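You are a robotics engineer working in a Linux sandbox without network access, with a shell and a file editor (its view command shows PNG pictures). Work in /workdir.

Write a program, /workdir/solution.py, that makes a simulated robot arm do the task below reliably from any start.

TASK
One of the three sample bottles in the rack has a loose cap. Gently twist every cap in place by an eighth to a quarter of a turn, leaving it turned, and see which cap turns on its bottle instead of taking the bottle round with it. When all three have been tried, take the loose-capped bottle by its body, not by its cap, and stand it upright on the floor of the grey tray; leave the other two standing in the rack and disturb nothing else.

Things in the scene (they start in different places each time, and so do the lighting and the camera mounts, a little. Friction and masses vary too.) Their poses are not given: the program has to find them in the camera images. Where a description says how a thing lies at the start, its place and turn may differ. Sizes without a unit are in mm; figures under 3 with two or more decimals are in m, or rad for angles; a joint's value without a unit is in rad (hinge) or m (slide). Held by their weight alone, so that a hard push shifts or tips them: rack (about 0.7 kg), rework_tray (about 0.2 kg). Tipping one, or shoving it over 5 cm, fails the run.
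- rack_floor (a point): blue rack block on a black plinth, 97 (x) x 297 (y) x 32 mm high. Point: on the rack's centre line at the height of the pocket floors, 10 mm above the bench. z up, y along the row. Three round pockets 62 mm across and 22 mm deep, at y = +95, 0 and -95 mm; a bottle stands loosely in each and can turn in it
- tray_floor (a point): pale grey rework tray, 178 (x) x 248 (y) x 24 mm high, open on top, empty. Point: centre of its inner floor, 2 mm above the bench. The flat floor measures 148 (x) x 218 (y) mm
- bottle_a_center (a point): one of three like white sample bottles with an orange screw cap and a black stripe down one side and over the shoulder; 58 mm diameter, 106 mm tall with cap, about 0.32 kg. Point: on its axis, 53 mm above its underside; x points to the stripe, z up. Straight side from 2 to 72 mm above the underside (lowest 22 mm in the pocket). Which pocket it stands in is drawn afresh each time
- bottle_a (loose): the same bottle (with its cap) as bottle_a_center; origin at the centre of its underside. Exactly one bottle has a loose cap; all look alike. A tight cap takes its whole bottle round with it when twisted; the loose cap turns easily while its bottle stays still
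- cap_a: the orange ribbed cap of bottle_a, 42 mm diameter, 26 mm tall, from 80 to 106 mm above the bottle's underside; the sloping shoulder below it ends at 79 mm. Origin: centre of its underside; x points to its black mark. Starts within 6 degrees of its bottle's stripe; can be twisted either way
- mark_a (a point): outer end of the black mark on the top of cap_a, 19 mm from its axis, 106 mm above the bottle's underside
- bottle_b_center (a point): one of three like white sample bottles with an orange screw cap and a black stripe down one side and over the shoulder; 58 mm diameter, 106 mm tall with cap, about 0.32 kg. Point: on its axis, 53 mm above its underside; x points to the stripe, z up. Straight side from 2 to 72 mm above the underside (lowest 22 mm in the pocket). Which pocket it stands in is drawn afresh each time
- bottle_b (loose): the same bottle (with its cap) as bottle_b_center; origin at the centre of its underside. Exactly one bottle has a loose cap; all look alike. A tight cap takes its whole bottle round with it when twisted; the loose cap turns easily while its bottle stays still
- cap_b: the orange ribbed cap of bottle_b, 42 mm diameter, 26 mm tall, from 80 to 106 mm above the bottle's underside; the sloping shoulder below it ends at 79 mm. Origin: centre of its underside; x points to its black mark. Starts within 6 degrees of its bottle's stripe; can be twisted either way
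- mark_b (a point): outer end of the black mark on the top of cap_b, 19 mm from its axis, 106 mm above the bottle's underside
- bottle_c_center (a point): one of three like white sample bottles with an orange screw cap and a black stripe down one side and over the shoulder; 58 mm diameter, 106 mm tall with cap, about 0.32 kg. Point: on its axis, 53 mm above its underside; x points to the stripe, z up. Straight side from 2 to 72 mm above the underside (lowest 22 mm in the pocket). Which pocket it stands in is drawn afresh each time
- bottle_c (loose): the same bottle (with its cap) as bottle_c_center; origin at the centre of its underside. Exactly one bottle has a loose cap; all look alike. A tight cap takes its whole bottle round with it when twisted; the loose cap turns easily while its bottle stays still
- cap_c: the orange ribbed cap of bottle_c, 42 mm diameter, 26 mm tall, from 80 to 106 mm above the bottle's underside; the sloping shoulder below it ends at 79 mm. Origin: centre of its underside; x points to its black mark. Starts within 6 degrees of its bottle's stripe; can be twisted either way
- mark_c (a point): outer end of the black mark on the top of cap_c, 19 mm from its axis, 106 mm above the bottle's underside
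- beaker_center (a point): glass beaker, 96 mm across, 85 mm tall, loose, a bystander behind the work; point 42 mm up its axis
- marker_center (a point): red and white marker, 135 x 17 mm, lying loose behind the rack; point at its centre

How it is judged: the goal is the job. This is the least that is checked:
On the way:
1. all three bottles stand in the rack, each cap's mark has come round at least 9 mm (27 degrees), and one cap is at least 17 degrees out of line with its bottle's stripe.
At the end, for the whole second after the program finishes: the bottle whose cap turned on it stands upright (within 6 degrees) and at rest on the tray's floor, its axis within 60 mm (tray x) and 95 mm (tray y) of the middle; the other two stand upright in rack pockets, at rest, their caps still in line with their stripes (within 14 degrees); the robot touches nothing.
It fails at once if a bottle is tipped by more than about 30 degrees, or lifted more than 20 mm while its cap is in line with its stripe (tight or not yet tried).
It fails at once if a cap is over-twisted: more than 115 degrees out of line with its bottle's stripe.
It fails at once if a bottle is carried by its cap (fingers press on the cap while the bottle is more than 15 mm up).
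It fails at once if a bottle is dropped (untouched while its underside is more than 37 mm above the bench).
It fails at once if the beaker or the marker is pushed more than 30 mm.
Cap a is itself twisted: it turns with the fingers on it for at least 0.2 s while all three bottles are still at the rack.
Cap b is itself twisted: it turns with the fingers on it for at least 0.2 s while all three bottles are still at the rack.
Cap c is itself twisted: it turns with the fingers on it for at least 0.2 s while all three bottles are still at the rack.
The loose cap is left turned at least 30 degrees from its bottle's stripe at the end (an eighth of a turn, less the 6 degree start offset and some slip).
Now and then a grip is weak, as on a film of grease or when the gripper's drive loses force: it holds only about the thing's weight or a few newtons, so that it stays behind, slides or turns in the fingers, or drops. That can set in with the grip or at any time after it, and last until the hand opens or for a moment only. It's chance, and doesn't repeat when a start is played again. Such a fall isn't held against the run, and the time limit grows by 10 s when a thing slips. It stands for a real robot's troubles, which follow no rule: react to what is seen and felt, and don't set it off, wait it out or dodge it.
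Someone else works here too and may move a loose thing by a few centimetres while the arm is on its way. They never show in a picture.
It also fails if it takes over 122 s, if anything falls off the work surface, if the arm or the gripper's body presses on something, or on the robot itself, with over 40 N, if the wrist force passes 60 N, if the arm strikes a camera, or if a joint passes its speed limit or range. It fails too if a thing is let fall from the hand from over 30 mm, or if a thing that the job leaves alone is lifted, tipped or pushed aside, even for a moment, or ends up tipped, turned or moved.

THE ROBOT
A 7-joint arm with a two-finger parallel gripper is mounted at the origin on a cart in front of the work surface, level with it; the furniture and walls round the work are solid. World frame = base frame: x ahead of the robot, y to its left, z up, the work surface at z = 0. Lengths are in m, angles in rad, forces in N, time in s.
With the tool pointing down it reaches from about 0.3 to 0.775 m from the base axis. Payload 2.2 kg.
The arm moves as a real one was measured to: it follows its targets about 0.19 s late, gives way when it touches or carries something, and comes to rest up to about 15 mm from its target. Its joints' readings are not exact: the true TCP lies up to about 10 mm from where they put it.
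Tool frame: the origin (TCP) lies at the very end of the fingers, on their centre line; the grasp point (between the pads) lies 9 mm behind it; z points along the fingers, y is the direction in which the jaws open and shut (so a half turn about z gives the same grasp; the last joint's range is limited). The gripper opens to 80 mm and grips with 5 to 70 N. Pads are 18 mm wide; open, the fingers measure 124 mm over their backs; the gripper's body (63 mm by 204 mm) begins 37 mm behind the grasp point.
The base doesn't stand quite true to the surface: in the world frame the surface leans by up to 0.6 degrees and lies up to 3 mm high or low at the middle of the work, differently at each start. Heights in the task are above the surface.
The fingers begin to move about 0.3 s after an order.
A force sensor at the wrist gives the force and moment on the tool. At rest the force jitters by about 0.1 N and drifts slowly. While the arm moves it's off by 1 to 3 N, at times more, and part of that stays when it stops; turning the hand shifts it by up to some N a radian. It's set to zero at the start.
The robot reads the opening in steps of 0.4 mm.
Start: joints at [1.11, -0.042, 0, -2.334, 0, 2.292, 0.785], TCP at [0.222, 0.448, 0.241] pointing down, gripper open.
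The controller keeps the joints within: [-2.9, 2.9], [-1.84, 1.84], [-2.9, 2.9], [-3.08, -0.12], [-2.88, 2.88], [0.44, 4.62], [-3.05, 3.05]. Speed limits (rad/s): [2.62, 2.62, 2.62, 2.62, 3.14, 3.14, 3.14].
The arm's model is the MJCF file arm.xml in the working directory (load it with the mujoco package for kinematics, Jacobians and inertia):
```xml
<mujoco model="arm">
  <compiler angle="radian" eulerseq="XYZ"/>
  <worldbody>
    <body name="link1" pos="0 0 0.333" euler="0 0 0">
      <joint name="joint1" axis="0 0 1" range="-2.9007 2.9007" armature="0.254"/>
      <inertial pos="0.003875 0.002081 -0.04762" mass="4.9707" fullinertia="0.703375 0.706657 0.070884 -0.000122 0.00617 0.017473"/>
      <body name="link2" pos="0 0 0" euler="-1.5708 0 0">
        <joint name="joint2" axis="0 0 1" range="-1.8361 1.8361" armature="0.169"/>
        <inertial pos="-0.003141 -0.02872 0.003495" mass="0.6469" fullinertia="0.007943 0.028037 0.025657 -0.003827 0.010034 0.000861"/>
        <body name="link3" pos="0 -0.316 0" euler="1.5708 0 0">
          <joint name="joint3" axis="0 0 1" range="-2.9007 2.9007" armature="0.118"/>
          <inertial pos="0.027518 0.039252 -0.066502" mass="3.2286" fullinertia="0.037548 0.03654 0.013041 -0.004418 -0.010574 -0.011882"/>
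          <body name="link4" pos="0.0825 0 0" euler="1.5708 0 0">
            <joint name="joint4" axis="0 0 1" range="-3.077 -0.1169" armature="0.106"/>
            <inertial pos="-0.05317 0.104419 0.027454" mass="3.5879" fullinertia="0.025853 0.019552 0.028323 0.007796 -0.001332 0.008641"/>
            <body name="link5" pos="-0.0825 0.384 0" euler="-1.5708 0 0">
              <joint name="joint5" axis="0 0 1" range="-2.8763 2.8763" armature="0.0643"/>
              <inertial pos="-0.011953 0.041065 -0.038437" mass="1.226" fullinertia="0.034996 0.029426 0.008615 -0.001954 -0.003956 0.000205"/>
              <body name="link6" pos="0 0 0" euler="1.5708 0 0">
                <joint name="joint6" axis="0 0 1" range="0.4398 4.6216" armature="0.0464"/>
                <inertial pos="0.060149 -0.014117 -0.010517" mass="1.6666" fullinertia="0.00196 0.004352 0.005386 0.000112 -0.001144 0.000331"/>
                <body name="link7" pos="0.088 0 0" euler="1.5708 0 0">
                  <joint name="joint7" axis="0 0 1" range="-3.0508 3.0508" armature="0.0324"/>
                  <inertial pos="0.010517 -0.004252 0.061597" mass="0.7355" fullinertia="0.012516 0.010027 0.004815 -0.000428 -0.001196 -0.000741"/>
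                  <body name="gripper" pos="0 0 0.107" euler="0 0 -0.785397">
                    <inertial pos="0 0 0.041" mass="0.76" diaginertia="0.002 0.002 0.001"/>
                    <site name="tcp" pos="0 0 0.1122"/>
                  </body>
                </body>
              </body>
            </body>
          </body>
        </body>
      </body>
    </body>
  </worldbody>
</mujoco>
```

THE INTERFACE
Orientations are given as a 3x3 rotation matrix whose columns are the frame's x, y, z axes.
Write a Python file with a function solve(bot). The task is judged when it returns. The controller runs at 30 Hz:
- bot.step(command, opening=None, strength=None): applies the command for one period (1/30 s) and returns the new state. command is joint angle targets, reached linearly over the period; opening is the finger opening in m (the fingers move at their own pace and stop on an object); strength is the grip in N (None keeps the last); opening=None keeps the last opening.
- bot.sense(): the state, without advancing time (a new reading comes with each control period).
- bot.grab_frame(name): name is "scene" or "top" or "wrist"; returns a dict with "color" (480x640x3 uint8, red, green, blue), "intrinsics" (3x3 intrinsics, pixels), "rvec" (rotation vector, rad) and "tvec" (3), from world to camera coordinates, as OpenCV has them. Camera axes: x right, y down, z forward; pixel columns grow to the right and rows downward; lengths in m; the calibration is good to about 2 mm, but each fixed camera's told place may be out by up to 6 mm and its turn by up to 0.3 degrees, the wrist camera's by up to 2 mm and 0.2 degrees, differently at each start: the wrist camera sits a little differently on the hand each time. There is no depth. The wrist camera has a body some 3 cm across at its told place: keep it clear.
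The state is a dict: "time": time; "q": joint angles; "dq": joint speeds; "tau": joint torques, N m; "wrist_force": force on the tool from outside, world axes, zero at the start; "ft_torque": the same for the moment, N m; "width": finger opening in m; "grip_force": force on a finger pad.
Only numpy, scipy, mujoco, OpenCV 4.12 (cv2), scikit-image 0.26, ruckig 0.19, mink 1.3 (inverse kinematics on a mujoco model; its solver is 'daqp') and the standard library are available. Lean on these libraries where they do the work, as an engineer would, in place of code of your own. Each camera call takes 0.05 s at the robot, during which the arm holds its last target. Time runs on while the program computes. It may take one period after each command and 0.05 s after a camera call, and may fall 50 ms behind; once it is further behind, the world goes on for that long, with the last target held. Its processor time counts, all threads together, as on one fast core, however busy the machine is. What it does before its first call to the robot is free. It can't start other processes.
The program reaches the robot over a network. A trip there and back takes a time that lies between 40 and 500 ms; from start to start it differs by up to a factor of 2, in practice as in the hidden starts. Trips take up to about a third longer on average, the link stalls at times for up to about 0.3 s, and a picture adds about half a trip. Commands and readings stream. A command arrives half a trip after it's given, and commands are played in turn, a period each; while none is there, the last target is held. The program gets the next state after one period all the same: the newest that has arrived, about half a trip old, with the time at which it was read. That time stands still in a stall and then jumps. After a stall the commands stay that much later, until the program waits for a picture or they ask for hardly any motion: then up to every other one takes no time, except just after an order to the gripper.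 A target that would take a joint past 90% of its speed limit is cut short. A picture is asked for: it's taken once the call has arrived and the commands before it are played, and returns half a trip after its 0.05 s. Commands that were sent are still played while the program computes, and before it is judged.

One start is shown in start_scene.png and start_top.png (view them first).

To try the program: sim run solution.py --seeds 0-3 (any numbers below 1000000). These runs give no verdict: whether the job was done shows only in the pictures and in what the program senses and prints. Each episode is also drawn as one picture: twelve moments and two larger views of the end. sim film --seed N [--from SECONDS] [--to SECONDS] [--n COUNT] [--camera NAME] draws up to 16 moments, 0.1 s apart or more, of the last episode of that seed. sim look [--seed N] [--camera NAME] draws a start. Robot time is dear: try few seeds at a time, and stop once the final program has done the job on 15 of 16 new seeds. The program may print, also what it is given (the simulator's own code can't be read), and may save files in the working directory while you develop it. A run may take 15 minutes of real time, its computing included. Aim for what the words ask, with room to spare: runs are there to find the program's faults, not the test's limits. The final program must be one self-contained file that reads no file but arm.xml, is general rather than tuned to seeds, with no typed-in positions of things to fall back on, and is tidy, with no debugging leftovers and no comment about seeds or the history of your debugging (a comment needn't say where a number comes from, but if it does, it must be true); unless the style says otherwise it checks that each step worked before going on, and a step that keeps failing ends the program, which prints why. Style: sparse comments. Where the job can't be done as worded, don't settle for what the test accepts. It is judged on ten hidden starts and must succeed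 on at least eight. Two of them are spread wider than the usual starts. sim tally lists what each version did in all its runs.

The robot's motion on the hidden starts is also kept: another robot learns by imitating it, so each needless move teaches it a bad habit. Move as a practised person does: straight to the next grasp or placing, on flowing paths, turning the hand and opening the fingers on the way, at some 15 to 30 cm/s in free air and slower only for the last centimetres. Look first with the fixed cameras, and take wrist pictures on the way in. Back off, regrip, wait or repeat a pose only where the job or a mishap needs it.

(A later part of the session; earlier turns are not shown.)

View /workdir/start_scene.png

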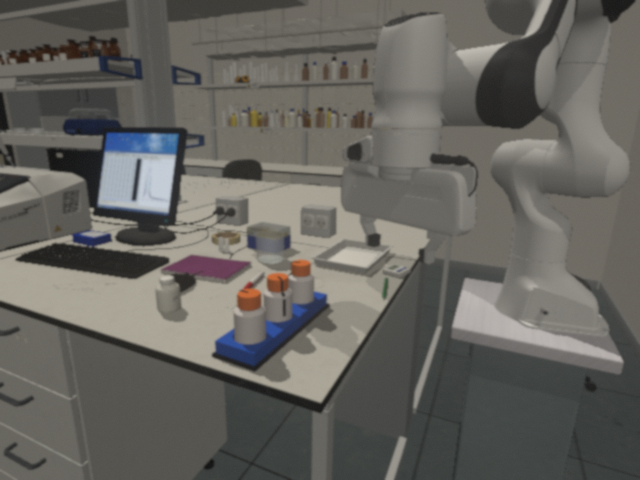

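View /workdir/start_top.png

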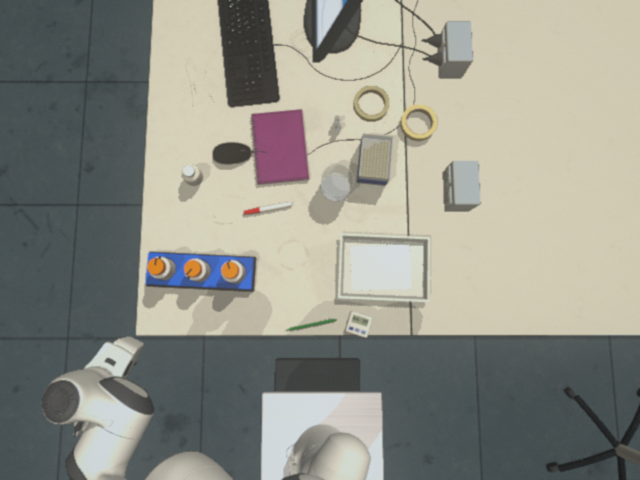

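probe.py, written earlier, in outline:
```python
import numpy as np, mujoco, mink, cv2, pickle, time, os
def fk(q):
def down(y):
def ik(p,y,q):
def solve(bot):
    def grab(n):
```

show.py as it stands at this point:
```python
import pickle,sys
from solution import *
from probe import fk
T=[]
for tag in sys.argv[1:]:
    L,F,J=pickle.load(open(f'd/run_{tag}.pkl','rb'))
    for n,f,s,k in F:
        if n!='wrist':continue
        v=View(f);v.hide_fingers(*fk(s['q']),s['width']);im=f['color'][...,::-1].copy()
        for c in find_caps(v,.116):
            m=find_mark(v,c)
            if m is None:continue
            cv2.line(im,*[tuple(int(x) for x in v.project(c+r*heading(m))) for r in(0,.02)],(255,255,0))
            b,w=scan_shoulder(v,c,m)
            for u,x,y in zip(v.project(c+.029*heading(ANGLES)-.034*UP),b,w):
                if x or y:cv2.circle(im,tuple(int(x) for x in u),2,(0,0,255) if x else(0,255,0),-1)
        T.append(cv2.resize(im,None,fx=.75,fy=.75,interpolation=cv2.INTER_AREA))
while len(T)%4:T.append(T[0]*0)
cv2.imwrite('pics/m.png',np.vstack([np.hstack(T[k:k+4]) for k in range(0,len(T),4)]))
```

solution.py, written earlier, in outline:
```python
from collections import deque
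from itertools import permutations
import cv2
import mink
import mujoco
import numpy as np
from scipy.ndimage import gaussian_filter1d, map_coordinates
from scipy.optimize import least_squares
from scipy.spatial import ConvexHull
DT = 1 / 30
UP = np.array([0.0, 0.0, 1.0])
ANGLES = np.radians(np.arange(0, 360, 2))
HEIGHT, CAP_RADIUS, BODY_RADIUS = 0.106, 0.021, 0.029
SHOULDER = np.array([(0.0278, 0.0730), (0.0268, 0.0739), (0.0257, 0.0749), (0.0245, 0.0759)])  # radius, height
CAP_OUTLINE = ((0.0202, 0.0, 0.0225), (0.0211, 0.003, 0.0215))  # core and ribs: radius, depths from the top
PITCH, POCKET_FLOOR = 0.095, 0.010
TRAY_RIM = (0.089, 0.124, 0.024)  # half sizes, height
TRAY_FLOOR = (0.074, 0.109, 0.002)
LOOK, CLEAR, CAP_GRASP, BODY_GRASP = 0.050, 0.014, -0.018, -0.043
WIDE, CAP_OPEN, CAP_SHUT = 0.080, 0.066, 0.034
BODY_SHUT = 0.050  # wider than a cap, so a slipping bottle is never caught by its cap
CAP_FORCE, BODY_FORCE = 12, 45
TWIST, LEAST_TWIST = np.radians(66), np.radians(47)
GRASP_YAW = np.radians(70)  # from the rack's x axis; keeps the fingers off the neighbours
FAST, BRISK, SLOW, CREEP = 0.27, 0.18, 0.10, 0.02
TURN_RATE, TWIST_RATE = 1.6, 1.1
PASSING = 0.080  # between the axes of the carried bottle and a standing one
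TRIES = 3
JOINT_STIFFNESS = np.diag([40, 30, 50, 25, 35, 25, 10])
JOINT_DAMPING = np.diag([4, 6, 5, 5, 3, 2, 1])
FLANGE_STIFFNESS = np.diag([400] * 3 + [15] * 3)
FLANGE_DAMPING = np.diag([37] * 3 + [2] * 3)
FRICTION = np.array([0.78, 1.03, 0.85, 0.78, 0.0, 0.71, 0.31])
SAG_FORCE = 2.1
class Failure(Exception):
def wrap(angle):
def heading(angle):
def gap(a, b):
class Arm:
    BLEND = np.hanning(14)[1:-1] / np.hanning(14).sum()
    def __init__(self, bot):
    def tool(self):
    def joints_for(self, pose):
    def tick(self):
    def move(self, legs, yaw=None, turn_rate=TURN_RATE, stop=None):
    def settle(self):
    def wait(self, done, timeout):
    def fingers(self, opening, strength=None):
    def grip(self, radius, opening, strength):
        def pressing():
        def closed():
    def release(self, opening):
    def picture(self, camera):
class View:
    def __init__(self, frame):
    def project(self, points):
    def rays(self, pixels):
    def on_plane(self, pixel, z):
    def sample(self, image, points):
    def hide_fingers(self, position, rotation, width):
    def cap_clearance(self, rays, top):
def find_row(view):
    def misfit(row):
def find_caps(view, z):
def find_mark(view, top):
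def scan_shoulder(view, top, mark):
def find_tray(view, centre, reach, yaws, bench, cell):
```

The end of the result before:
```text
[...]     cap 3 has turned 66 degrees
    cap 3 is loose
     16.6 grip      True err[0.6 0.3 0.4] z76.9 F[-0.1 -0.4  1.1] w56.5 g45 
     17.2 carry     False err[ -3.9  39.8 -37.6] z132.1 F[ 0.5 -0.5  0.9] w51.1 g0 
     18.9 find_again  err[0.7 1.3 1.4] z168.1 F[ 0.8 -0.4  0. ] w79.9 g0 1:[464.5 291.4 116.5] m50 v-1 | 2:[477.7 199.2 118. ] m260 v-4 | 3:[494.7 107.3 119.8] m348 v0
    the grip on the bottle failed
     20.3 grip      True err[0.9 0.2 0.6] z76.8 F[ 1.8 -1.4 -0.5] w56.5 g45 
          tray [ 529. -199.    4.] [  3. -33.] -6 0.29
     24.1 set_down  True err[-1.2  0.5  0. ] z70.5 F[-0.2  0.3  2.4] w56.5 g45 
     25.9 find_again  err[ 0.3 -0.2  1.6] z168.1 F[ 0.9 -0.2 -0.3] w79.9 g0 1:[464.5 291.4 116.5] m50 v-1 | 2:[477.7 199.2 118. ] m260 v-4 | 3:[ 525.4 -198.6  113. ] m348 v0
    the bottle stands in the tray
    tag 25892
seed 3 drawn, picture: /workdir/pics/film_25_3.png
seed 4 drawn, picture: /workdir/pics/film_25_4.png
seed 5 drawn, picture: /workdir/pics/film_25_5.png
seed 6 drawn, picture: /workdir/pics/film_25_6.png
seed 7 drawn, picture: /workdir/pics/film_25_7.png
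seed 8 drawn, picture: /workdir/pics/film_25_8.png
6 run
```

```bash
cd /workdir; cat > an9.py <<'E'
import pickle,sys,numpy as np
from probe import fk
tag,t0,t1=sys.argv[1],float(sys.argv[2]),float(sys.argv[3])
L,F,J=pickle.load(open(f'd/run_{tag}.pkl','rb'))
for g,q,s,o in L:
    if t0<s['time']<t1:print(f"{s['time']:.2f}",np.round(fk(s['q'])[0]*1e3,1),np.round(s['wrist_force'],1),f"w{s['width']*1e3:.1f} g{s['grip_force']:.1f}",o or '')
E
python an9.py 29098 19.0 20.3; echo; python an9.py 25892 16.4 17.5; echo; python an9.py 25892 20.2 21.2; python show.py 28066 29098
```

View /workdir/pics/m.png

```text
19.02 [450.3 417.1  79.1] [-1.  -0.9 -0.4] w78.8 g0.0 
19.05 [450.4 417.1  78.9] [-1.  -0.9 -0.4] w77.2 g0.0 
19.08 [450.5 417.2  79. ] [-1.2 -1.2  0.1] w74.5 g0.0 
19.12 [450.6 417.3  79.2] [-0.9 -1.  -0.1] w70.6 g0.0 
19.15 [450.7 417.4  79.3] [-1.  -0.8  0.1] w68.2 g0.0 
19.18 [450.8 417.4  79.3] [-0.9 -0.8  0.2] w65.9 g0.0 
19.23 [450.8 417.4  79.3] [-1.1 -0.9 -0. ] w60.8 g0.0 
19.26 [450.8 417.5  79.3] [ 0.1 -0.5 -0.2] w57.7 g11.7 
19.29 [450.8 417.5  79.3] [ 0.2 -0.4 -1. ] w56.9 g45.0 
19.32 [450.8 417.5  79.3] [ 0.2 -0.3 -0.8] w56.9 g45.0 
19.36 [450.8 417.5  79.3] [ 0.1 -0.3 -0.8] w56.9 g45.0 
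19.39 [450.8 417.5  79.3] [ 0.2 -0.4 -0.8] w56.9 g45.0 
19.43 [450.8 417.5  79.3] [ 0.1 -0.3 -0.7] w56.9 g45.0 
19.45 [450.8 417.5  79.3] [ 0.2 -0.3 -0.7] w56.9 g45.0 
19.49 [450.8 417.5  79.3] [-0.5 -0.9  0.1] w57.3 g16.1 
19.52 [450.8 417.5  79.3] [-0.4 -1.1  0.7] w57.7 g11.6 
19.55 [450.8 417.5  79.3] [-0.4 -1.1  0.8] w57.7 g10.9 
19.59 [450.8 417.5  79.3] [-0.4 -1.   0.8] w57.7 g10.5 
19.62 [450.8 417.5  79.3] [-0.6 -1.   0.7] w57.7 g10.5 
19.66 [450.8 417.5  79.3] [-0.5 -1.   0.8] w57.7 g10.5 
19.68 [450.8 417.5  79.3] [-0.5 -1.   0.8] w57.7 g10.5 
19.73 [450.8 417.5  79.4] [-0.4 -0.7 -0.8] w57.7 g10.5 
19.74 [450.8 417.5  79.5] [-0.7 -1.  -1. ] w57.7 g10.5 
19.79 [450.9 417.6  80.3] [-0.6 -0.5 -1.4] w57.7 g10.5 
19.82 [450.9 417.6  81.5] [-0.5 -0.9 -1.7] w57.3 g10.5 
19.86 [450.9 417.6  83.5] [-1.  -0.5 -1.6] w57.3 g10.5 
19.89 [450.9 417.6  86.2] [-0.8 -0.5 -2.2] w56.9 g10.5 
19.93 [451.1 417.8  89.8] [-0.5 -0.9 -0.4] w54.2 g0.4 
19.96 [451.3 418.   94.1] [-1.8 -1.3 -1.1] w51.9 g0.0 
19.98 [451.5 418.1  97.5] [-0.8 -1.3  0. ] w51.1 g0.0 0.08
20.02 [451.6 418.2 103.4] [-1.  -1.   0.8] w50.7 g0.0 
20.05 [451.7 418.3 106.9] [-1.5 -1.1  0.2] w50.3 g0.0 
20.09 [451.7 418.3 112.7] [-1.5 -2.   0.4] w50.3 g0.0 
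20.12 [451.7 418.3 116.1] [-1.5 -1.7  0.4] w49.9 g0.0 
20.15 [451.6 418.2 120.5] [-1.  -1.2 -0. ] w49.9 g0.0 
20.19 [451.  417.8 125.5] [ 0.2 -1.4  0.6] w49.9 g0.0 
20.22 [450.1 417.4 128.1] [ 0.2 -0.7  0.4] w49.9 g0.0 
20.26 [447.7 416.4 131.8] [ 0.7 -0.7  1. ] w49.9 g0.0 
20.27 [446.2 415.8 132.9] [ 0.6 -0.1  0.2] w49.9 g0.0 

16.43 [496.2 106.5  77.1] [ 0.8 -0.3 -0.3] w69.8 g0.0 
16.47 [496.2 106.5  77.2] [ 1.  -0.1 -0. ] w66.7 g0.0 
16.50 [496.3 106.5  77.2] [ 0.9 -0.2  0. ] w63.6 g0.0 
16.53 [496.3 106.5  77.2] [ 1.9 -0.8 -0.2] w60.1 g1.3 
16.57 [496.4 106.5  77.3] [-0.2 -0.7  0.2] w56.9 g40.7 
16.60 [496.4 106.5  77.3] [-0.1 -0.4  1.1] w56.5 g45.0 
16.63 [496.4 106.5  77.3] [ 0.1 -0.3  0.7] w56.5 g45.0 
16.66 [496.4 106.5  77.3] [ 0.1 -0.4  0.7] w56.5 g45.0 
16.70 [496.4 106.5  77.3] [ 0.2 -0.3  0.9] w56.5 g45.0 
16.73 [496.4 106.5  77.3] [ 0.2 -0.3  1.1] w56.5 g45.0 
16.77 [496.4 106.5  77.3] [ 1.4  0.  -0.2] w56.5 g45.0 
16.80 [496.4 106.5  77.3] [ 1.1 -0.1 -0.2] w56.5 g45.0 
16.83 [496.4 106.5  77.3] [ 1.1 -0.2 -0.5] w56.5 g45.0 
16.87 [496.4 106.5  77.3] [ 1.2 -0.1 -0.4] w56.5 g45.0 
16.90 [496.4 106.5  77.3] [ 1.1 -0.2 -0.5] w56.5 g45.0 
16.93 [496.4 106.5  77.3] [ 1.1 -0.1 -0.4] w56.5 g45.0 
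16.97 [496.5 106.5  77.3] [ 1.2 -0.  -2.2] w56.5 g45.0 
17.00 [496.4 106.5  77.4] [ 1.1 -0.3 -3.2] w56.5 g45.0 
17.03 [496.1 106.5  77.7] [ 1.1 -0.3 -3.6] w56.5 g45.0 
17.07 [495.7 106.4  78.5] [ 1.   0.1 -3.3] w56.5 g45.0 
17.09 [495.4 106.3  79.5] [ 0.8  0.1 -3.3] w56.5 g45.0 
17.13 [495.1 106.2  82.1] [ 1.5  0.5 -3.7] w56.2 g45.0 
17.17 [495.1 106.2  85.2] [-0.4  0.7  9.1] w54.6 g26.3 
17.20 [495.7 106.4  89.6] [ 1.2  0.2 -0.1] w52.3 g0.0 
17.23 [496.3 106.5  94.5] [ 0.5 -0.5  0.9] w51.1 g0.0 
17.27 [496.7 106.6  99.6] [ 1.2 -0.3  1. ] w50.7 g0.0 0.08
17.30 [497.  106.6 104.7] [ 0.8 -0.5 -0. ] w50.3 g0.0 
17.33 [497.3 106.7 109.7] [0.8 0.2 0.5] w50.3 g0.0 
17.37 [497.4 106.7 114.6] [1.1 0.6 0.2] w49.9 g0.0 
17.40 [497.4 106.4 119.1] [1.9 1.5 0.7] w49.9 g0.0 
17.43 [497.4 105.7 123.2] [1.6 1.  1. ] w49.9 g0.0 
17.47 [497.5 104.2 126.7] [1.1 0.3 0.5] w49.9 g0.0 

20.24 [495.3 107.4  77.4] [ 2.3 -1.6  0.7] w57.7 g1.6 
20.27 [495.6 107.4  77.5] [ 1.9 -1.1 -1.8] w56.5 g45.0 
20.31 [495.6 107.4  77.5] [ 1.8 -1.4 -0.5] w56.5 g45.0 
20.34 [495.6 107.4  77.4] [ 1.8 -1.4 -0.3] w56.5 g45.0 
20.38 [495.6 107.4  77.5] [ 1.8 -1.3 -0.1] w56.5 g45.0 
20.41 [495.6 107.4  77.5] [ 1.8 -1.2 -0.2] w56.5 g45.0 
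20.43 [495.6 107.4  77.5] [ 1.7 -1.2 -0.1] w56.5 g45.0 
20.48 [495.6 107.4  77.5] [ 1.7 -1.4 -0.2] w56.5 g45.0 
20.51 [495.6 107.4  77.5] [ 1.7 -1.3 -0.3] w56.5 g45.0 
20.54 [495.6 107.4  77.4] [ 1.8 -1.3 -0.2] w56.5 g45.0 
20.57 [495.6 107.4  77.5] [ 1.8 -1.3 -0.2] w56.5 g45.0 
20.61 [495.6 107.4  77.5] [ 1.8 -1.3 -0.2] w56.5 g45.0 
20.64 [495.6 107.4  77.5] [ 1.7 -1.3 -0.3] w56.5 g45.0 
20.67 [495.6 107.4  77.5] [ 1.8 -1.2 -1.6] w56.5 g45.0 
20.71 [495.6 107.4  77.6] [ 2.  -0.7 -4. ] w56.5 g45.0 
20.74 [495.6 107.4  78. ] [ 2.1 -1.  -4.6] w56.5 g45.0 
20.77 [495.6 107.4  78.8] [ 2.3 -0.7 -4.9] w56.5 g45.0 
20.81 [495.6 107.4  80.3] [ 2.1 -0.8 -5. ] w56.5 g45.0 
20.84 [495.6 107.4  82.5] [ 2.7 -0.8 -4.9] w56.5 g45.0 
20.88 [495.6 107.4  85.4] [ 2.2 -0.5 -4.6] w56.5 g45.0 
20.91 [495.6 107.4  88.8] [ 2.2 -0.9 -3.8] w56.5 g45.0 
20.94 [495.6 107.4  92.6] [ 2.3 -0.7 -4. ] w56.5 g45.0 
20.98 [495.6 107.4  96.7] [ 1.  -1.5 -3.2] w56.5 g45.0 
21.01 [495.5 107.4 100.8] [ 0.5 -0.8 -2.4] w56.5 g45.0 
21.04 [495.3 107.3 105. ] [-0.3 -0.2 -3.6] w56.5 g45.0 
21.07 [495.  107.2 109.1] [ 0.5  0.4 -3.3] w56.5 g45.0 
21.11 [494.8 107.  113.2] [ 0.1  0.7 -3.5] w56.5 g45.0 
21.14 [494.7 106.3 117. ] [ 1.   0.7 -2.5] w56.5 g45.0 
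21.18 [494.7 104.9 120.3] [ 1.5  1.  -2.3] w56.5 g45.0
```

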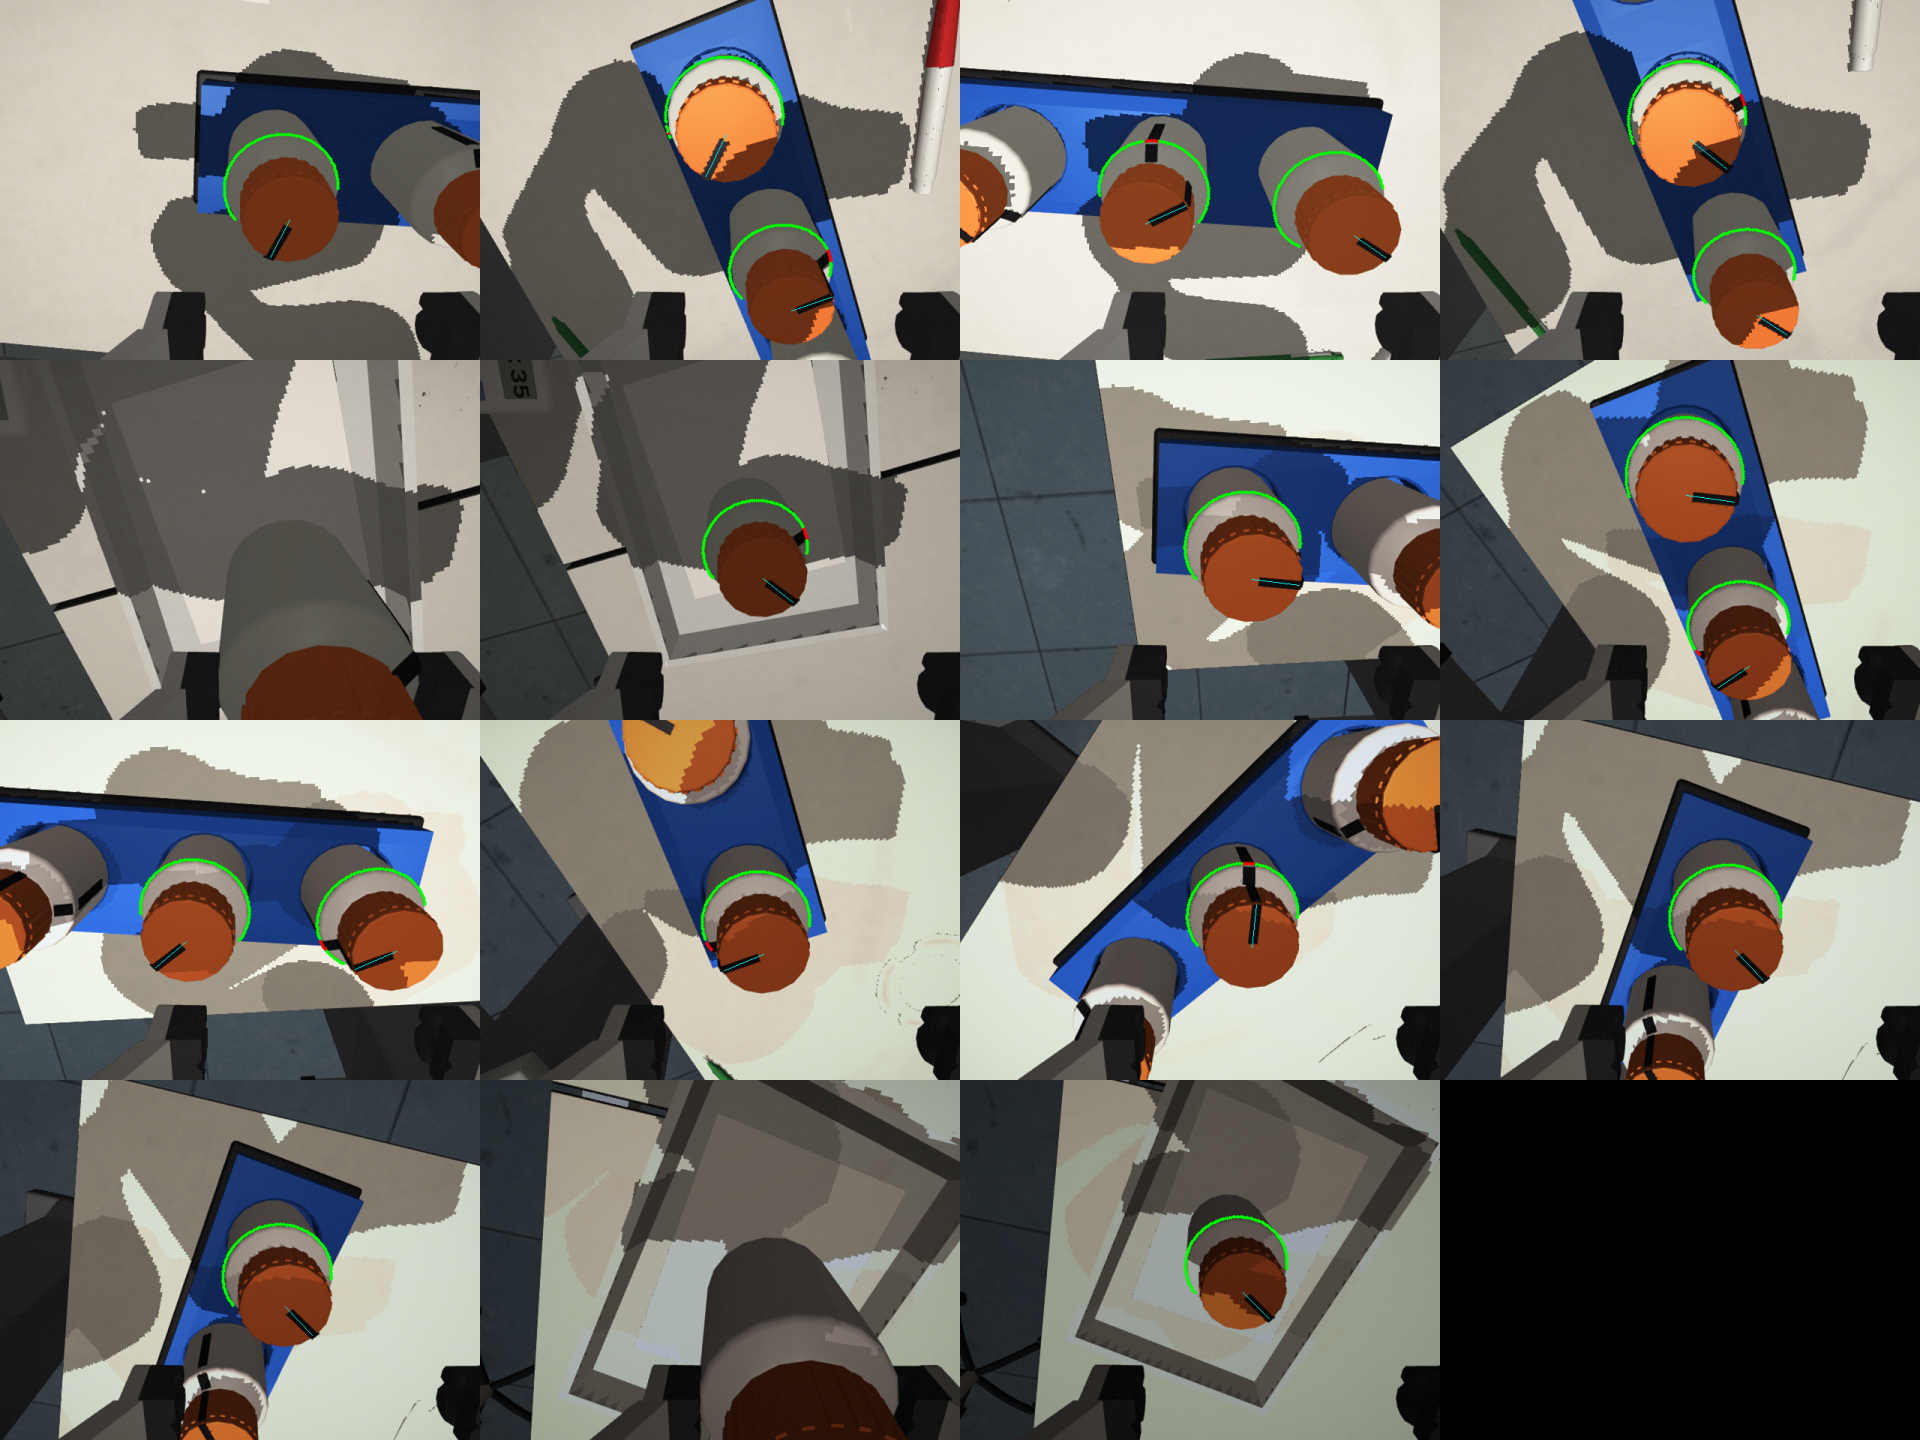

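```bash
cd /workdir; cat > showt.py <<'E'
import pickle,sys
from solution import *
from probe import fk
np.set_printoptions(precision=0,suppress=True)
T=[];rng=np.random.default_rng(0)
for tag in sys.argv[1:]:
    L,F,J=pickle.load(open(f'd/run_{tag}.pkl','rb'))
    n,f,s,k=[x for x in F if .053<x[2]['width']<.06][0]
    v=View(f);v.hide_fingers(*fk(s['q']),s['width']);im=(255*(f['color'][...,::-1]/255)**.7).astype('u1')
    p,y=J['tray'],J['tray_yaw']
    for hx,hy,z in(TRAY_RIM,TRAY_FLOOR):
        c=[p+(z-.002)*UP+a*hx*heading(y)+b*hy*heading(y+np.pi/2) for a,b in((1,1),(1,-1),(-1,-1),(-1,1))]
        cv2.polylines(im,[v.project(np.array(c)).round().astype('i4')],True,(0,0,255))
    o=[]
    for i in range(4):
        c,yy,sc=find_tray(v,p+np.r_[rng.uniform(-.035,.035,2),0],.06,y+np.radians(np.arange(-15,16,3)+rng.uniform(-5,5)),J['bench'],.003);o.append(f'{(c-p)[:2]*1e3} {sc:.2f}')
    n,f,s,k=F[-1];v=View(f);v.hide_fingers(*fk(s['q']),s['width']);c,yy,sc=find_tray(v,p,.06,y+np.radians(np.arange(-15,16,3)),J['bench'],.003)
    print(tag,o,'final',(c-p)[:2]*1e3,round(sc,2))
    T.append(cv2.resize(im,None,fx=.75,fy=.75,interpolation=cv2.INTER_AREA))
while len(T)%4:T.append(T[0]*0)
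cv2.imwrite('pics/m.png',np.vstack([np.hstack(T[k:k+4]) for k in range(0,len(T),4)]))
E
python showt.py 26531 38307 28066 30147 29098 1431 4939 25892
```

View /workdir/pics/m.png

```text
26531 ['[  6. -14.] 0.36', '[  6. -11.] 0.35', '[ 5. -9.] 0.37', '[  6. -13.] 0.34'] final [  8. -20.] 0.7
38307 ['[ 17. -12.] 0.38', '[ 18. -12.] 0.40', '[ 17. -11.] 0.39', '[19. -9.] 0.38'] final [ 19. -13.] 0.64
28066 ['[-0.  1.] 0.27', '[-0.  1.] 0.27', '[-1. -0.] 0.26', '[0. 0.] 0.28'] final [-1. -6.] 0.41
30147 ['[0. 3.] 0.32', '[2. 3.] 0.33', '[0. 2.] 0.33', '[1. 2.] 0.33'] final [0. 0.] 0.55
29098 ['[-1.  1.] 0.28', '[ 7. -1.] 0.29', '[ 9. -1.] 0.28', '[ 6. -0.] 0.29'] final [  2. -22.] 0.5
1431 ['[-1.  3.] 0.32', '[-1.  1.] 0.31', '[0. 1.] 0.32', '[-1.  0.] 0.31'] final [-3. -3.] 0.61
4939 ['[ -4. -18.] 0.31', '[2. 1.] 0.29', '[ -4. -19.] 0.29', '[-1. -1.] 0.29'] final [-1. -3.] 0.61
25892 ['[ 3. 16.] 0.29', '[ 2. -1.] 0.28', '[ 4. 17.] 0.28', '[ 2. -1.] 0.30'] final [ 4. 36.] 0.34
```

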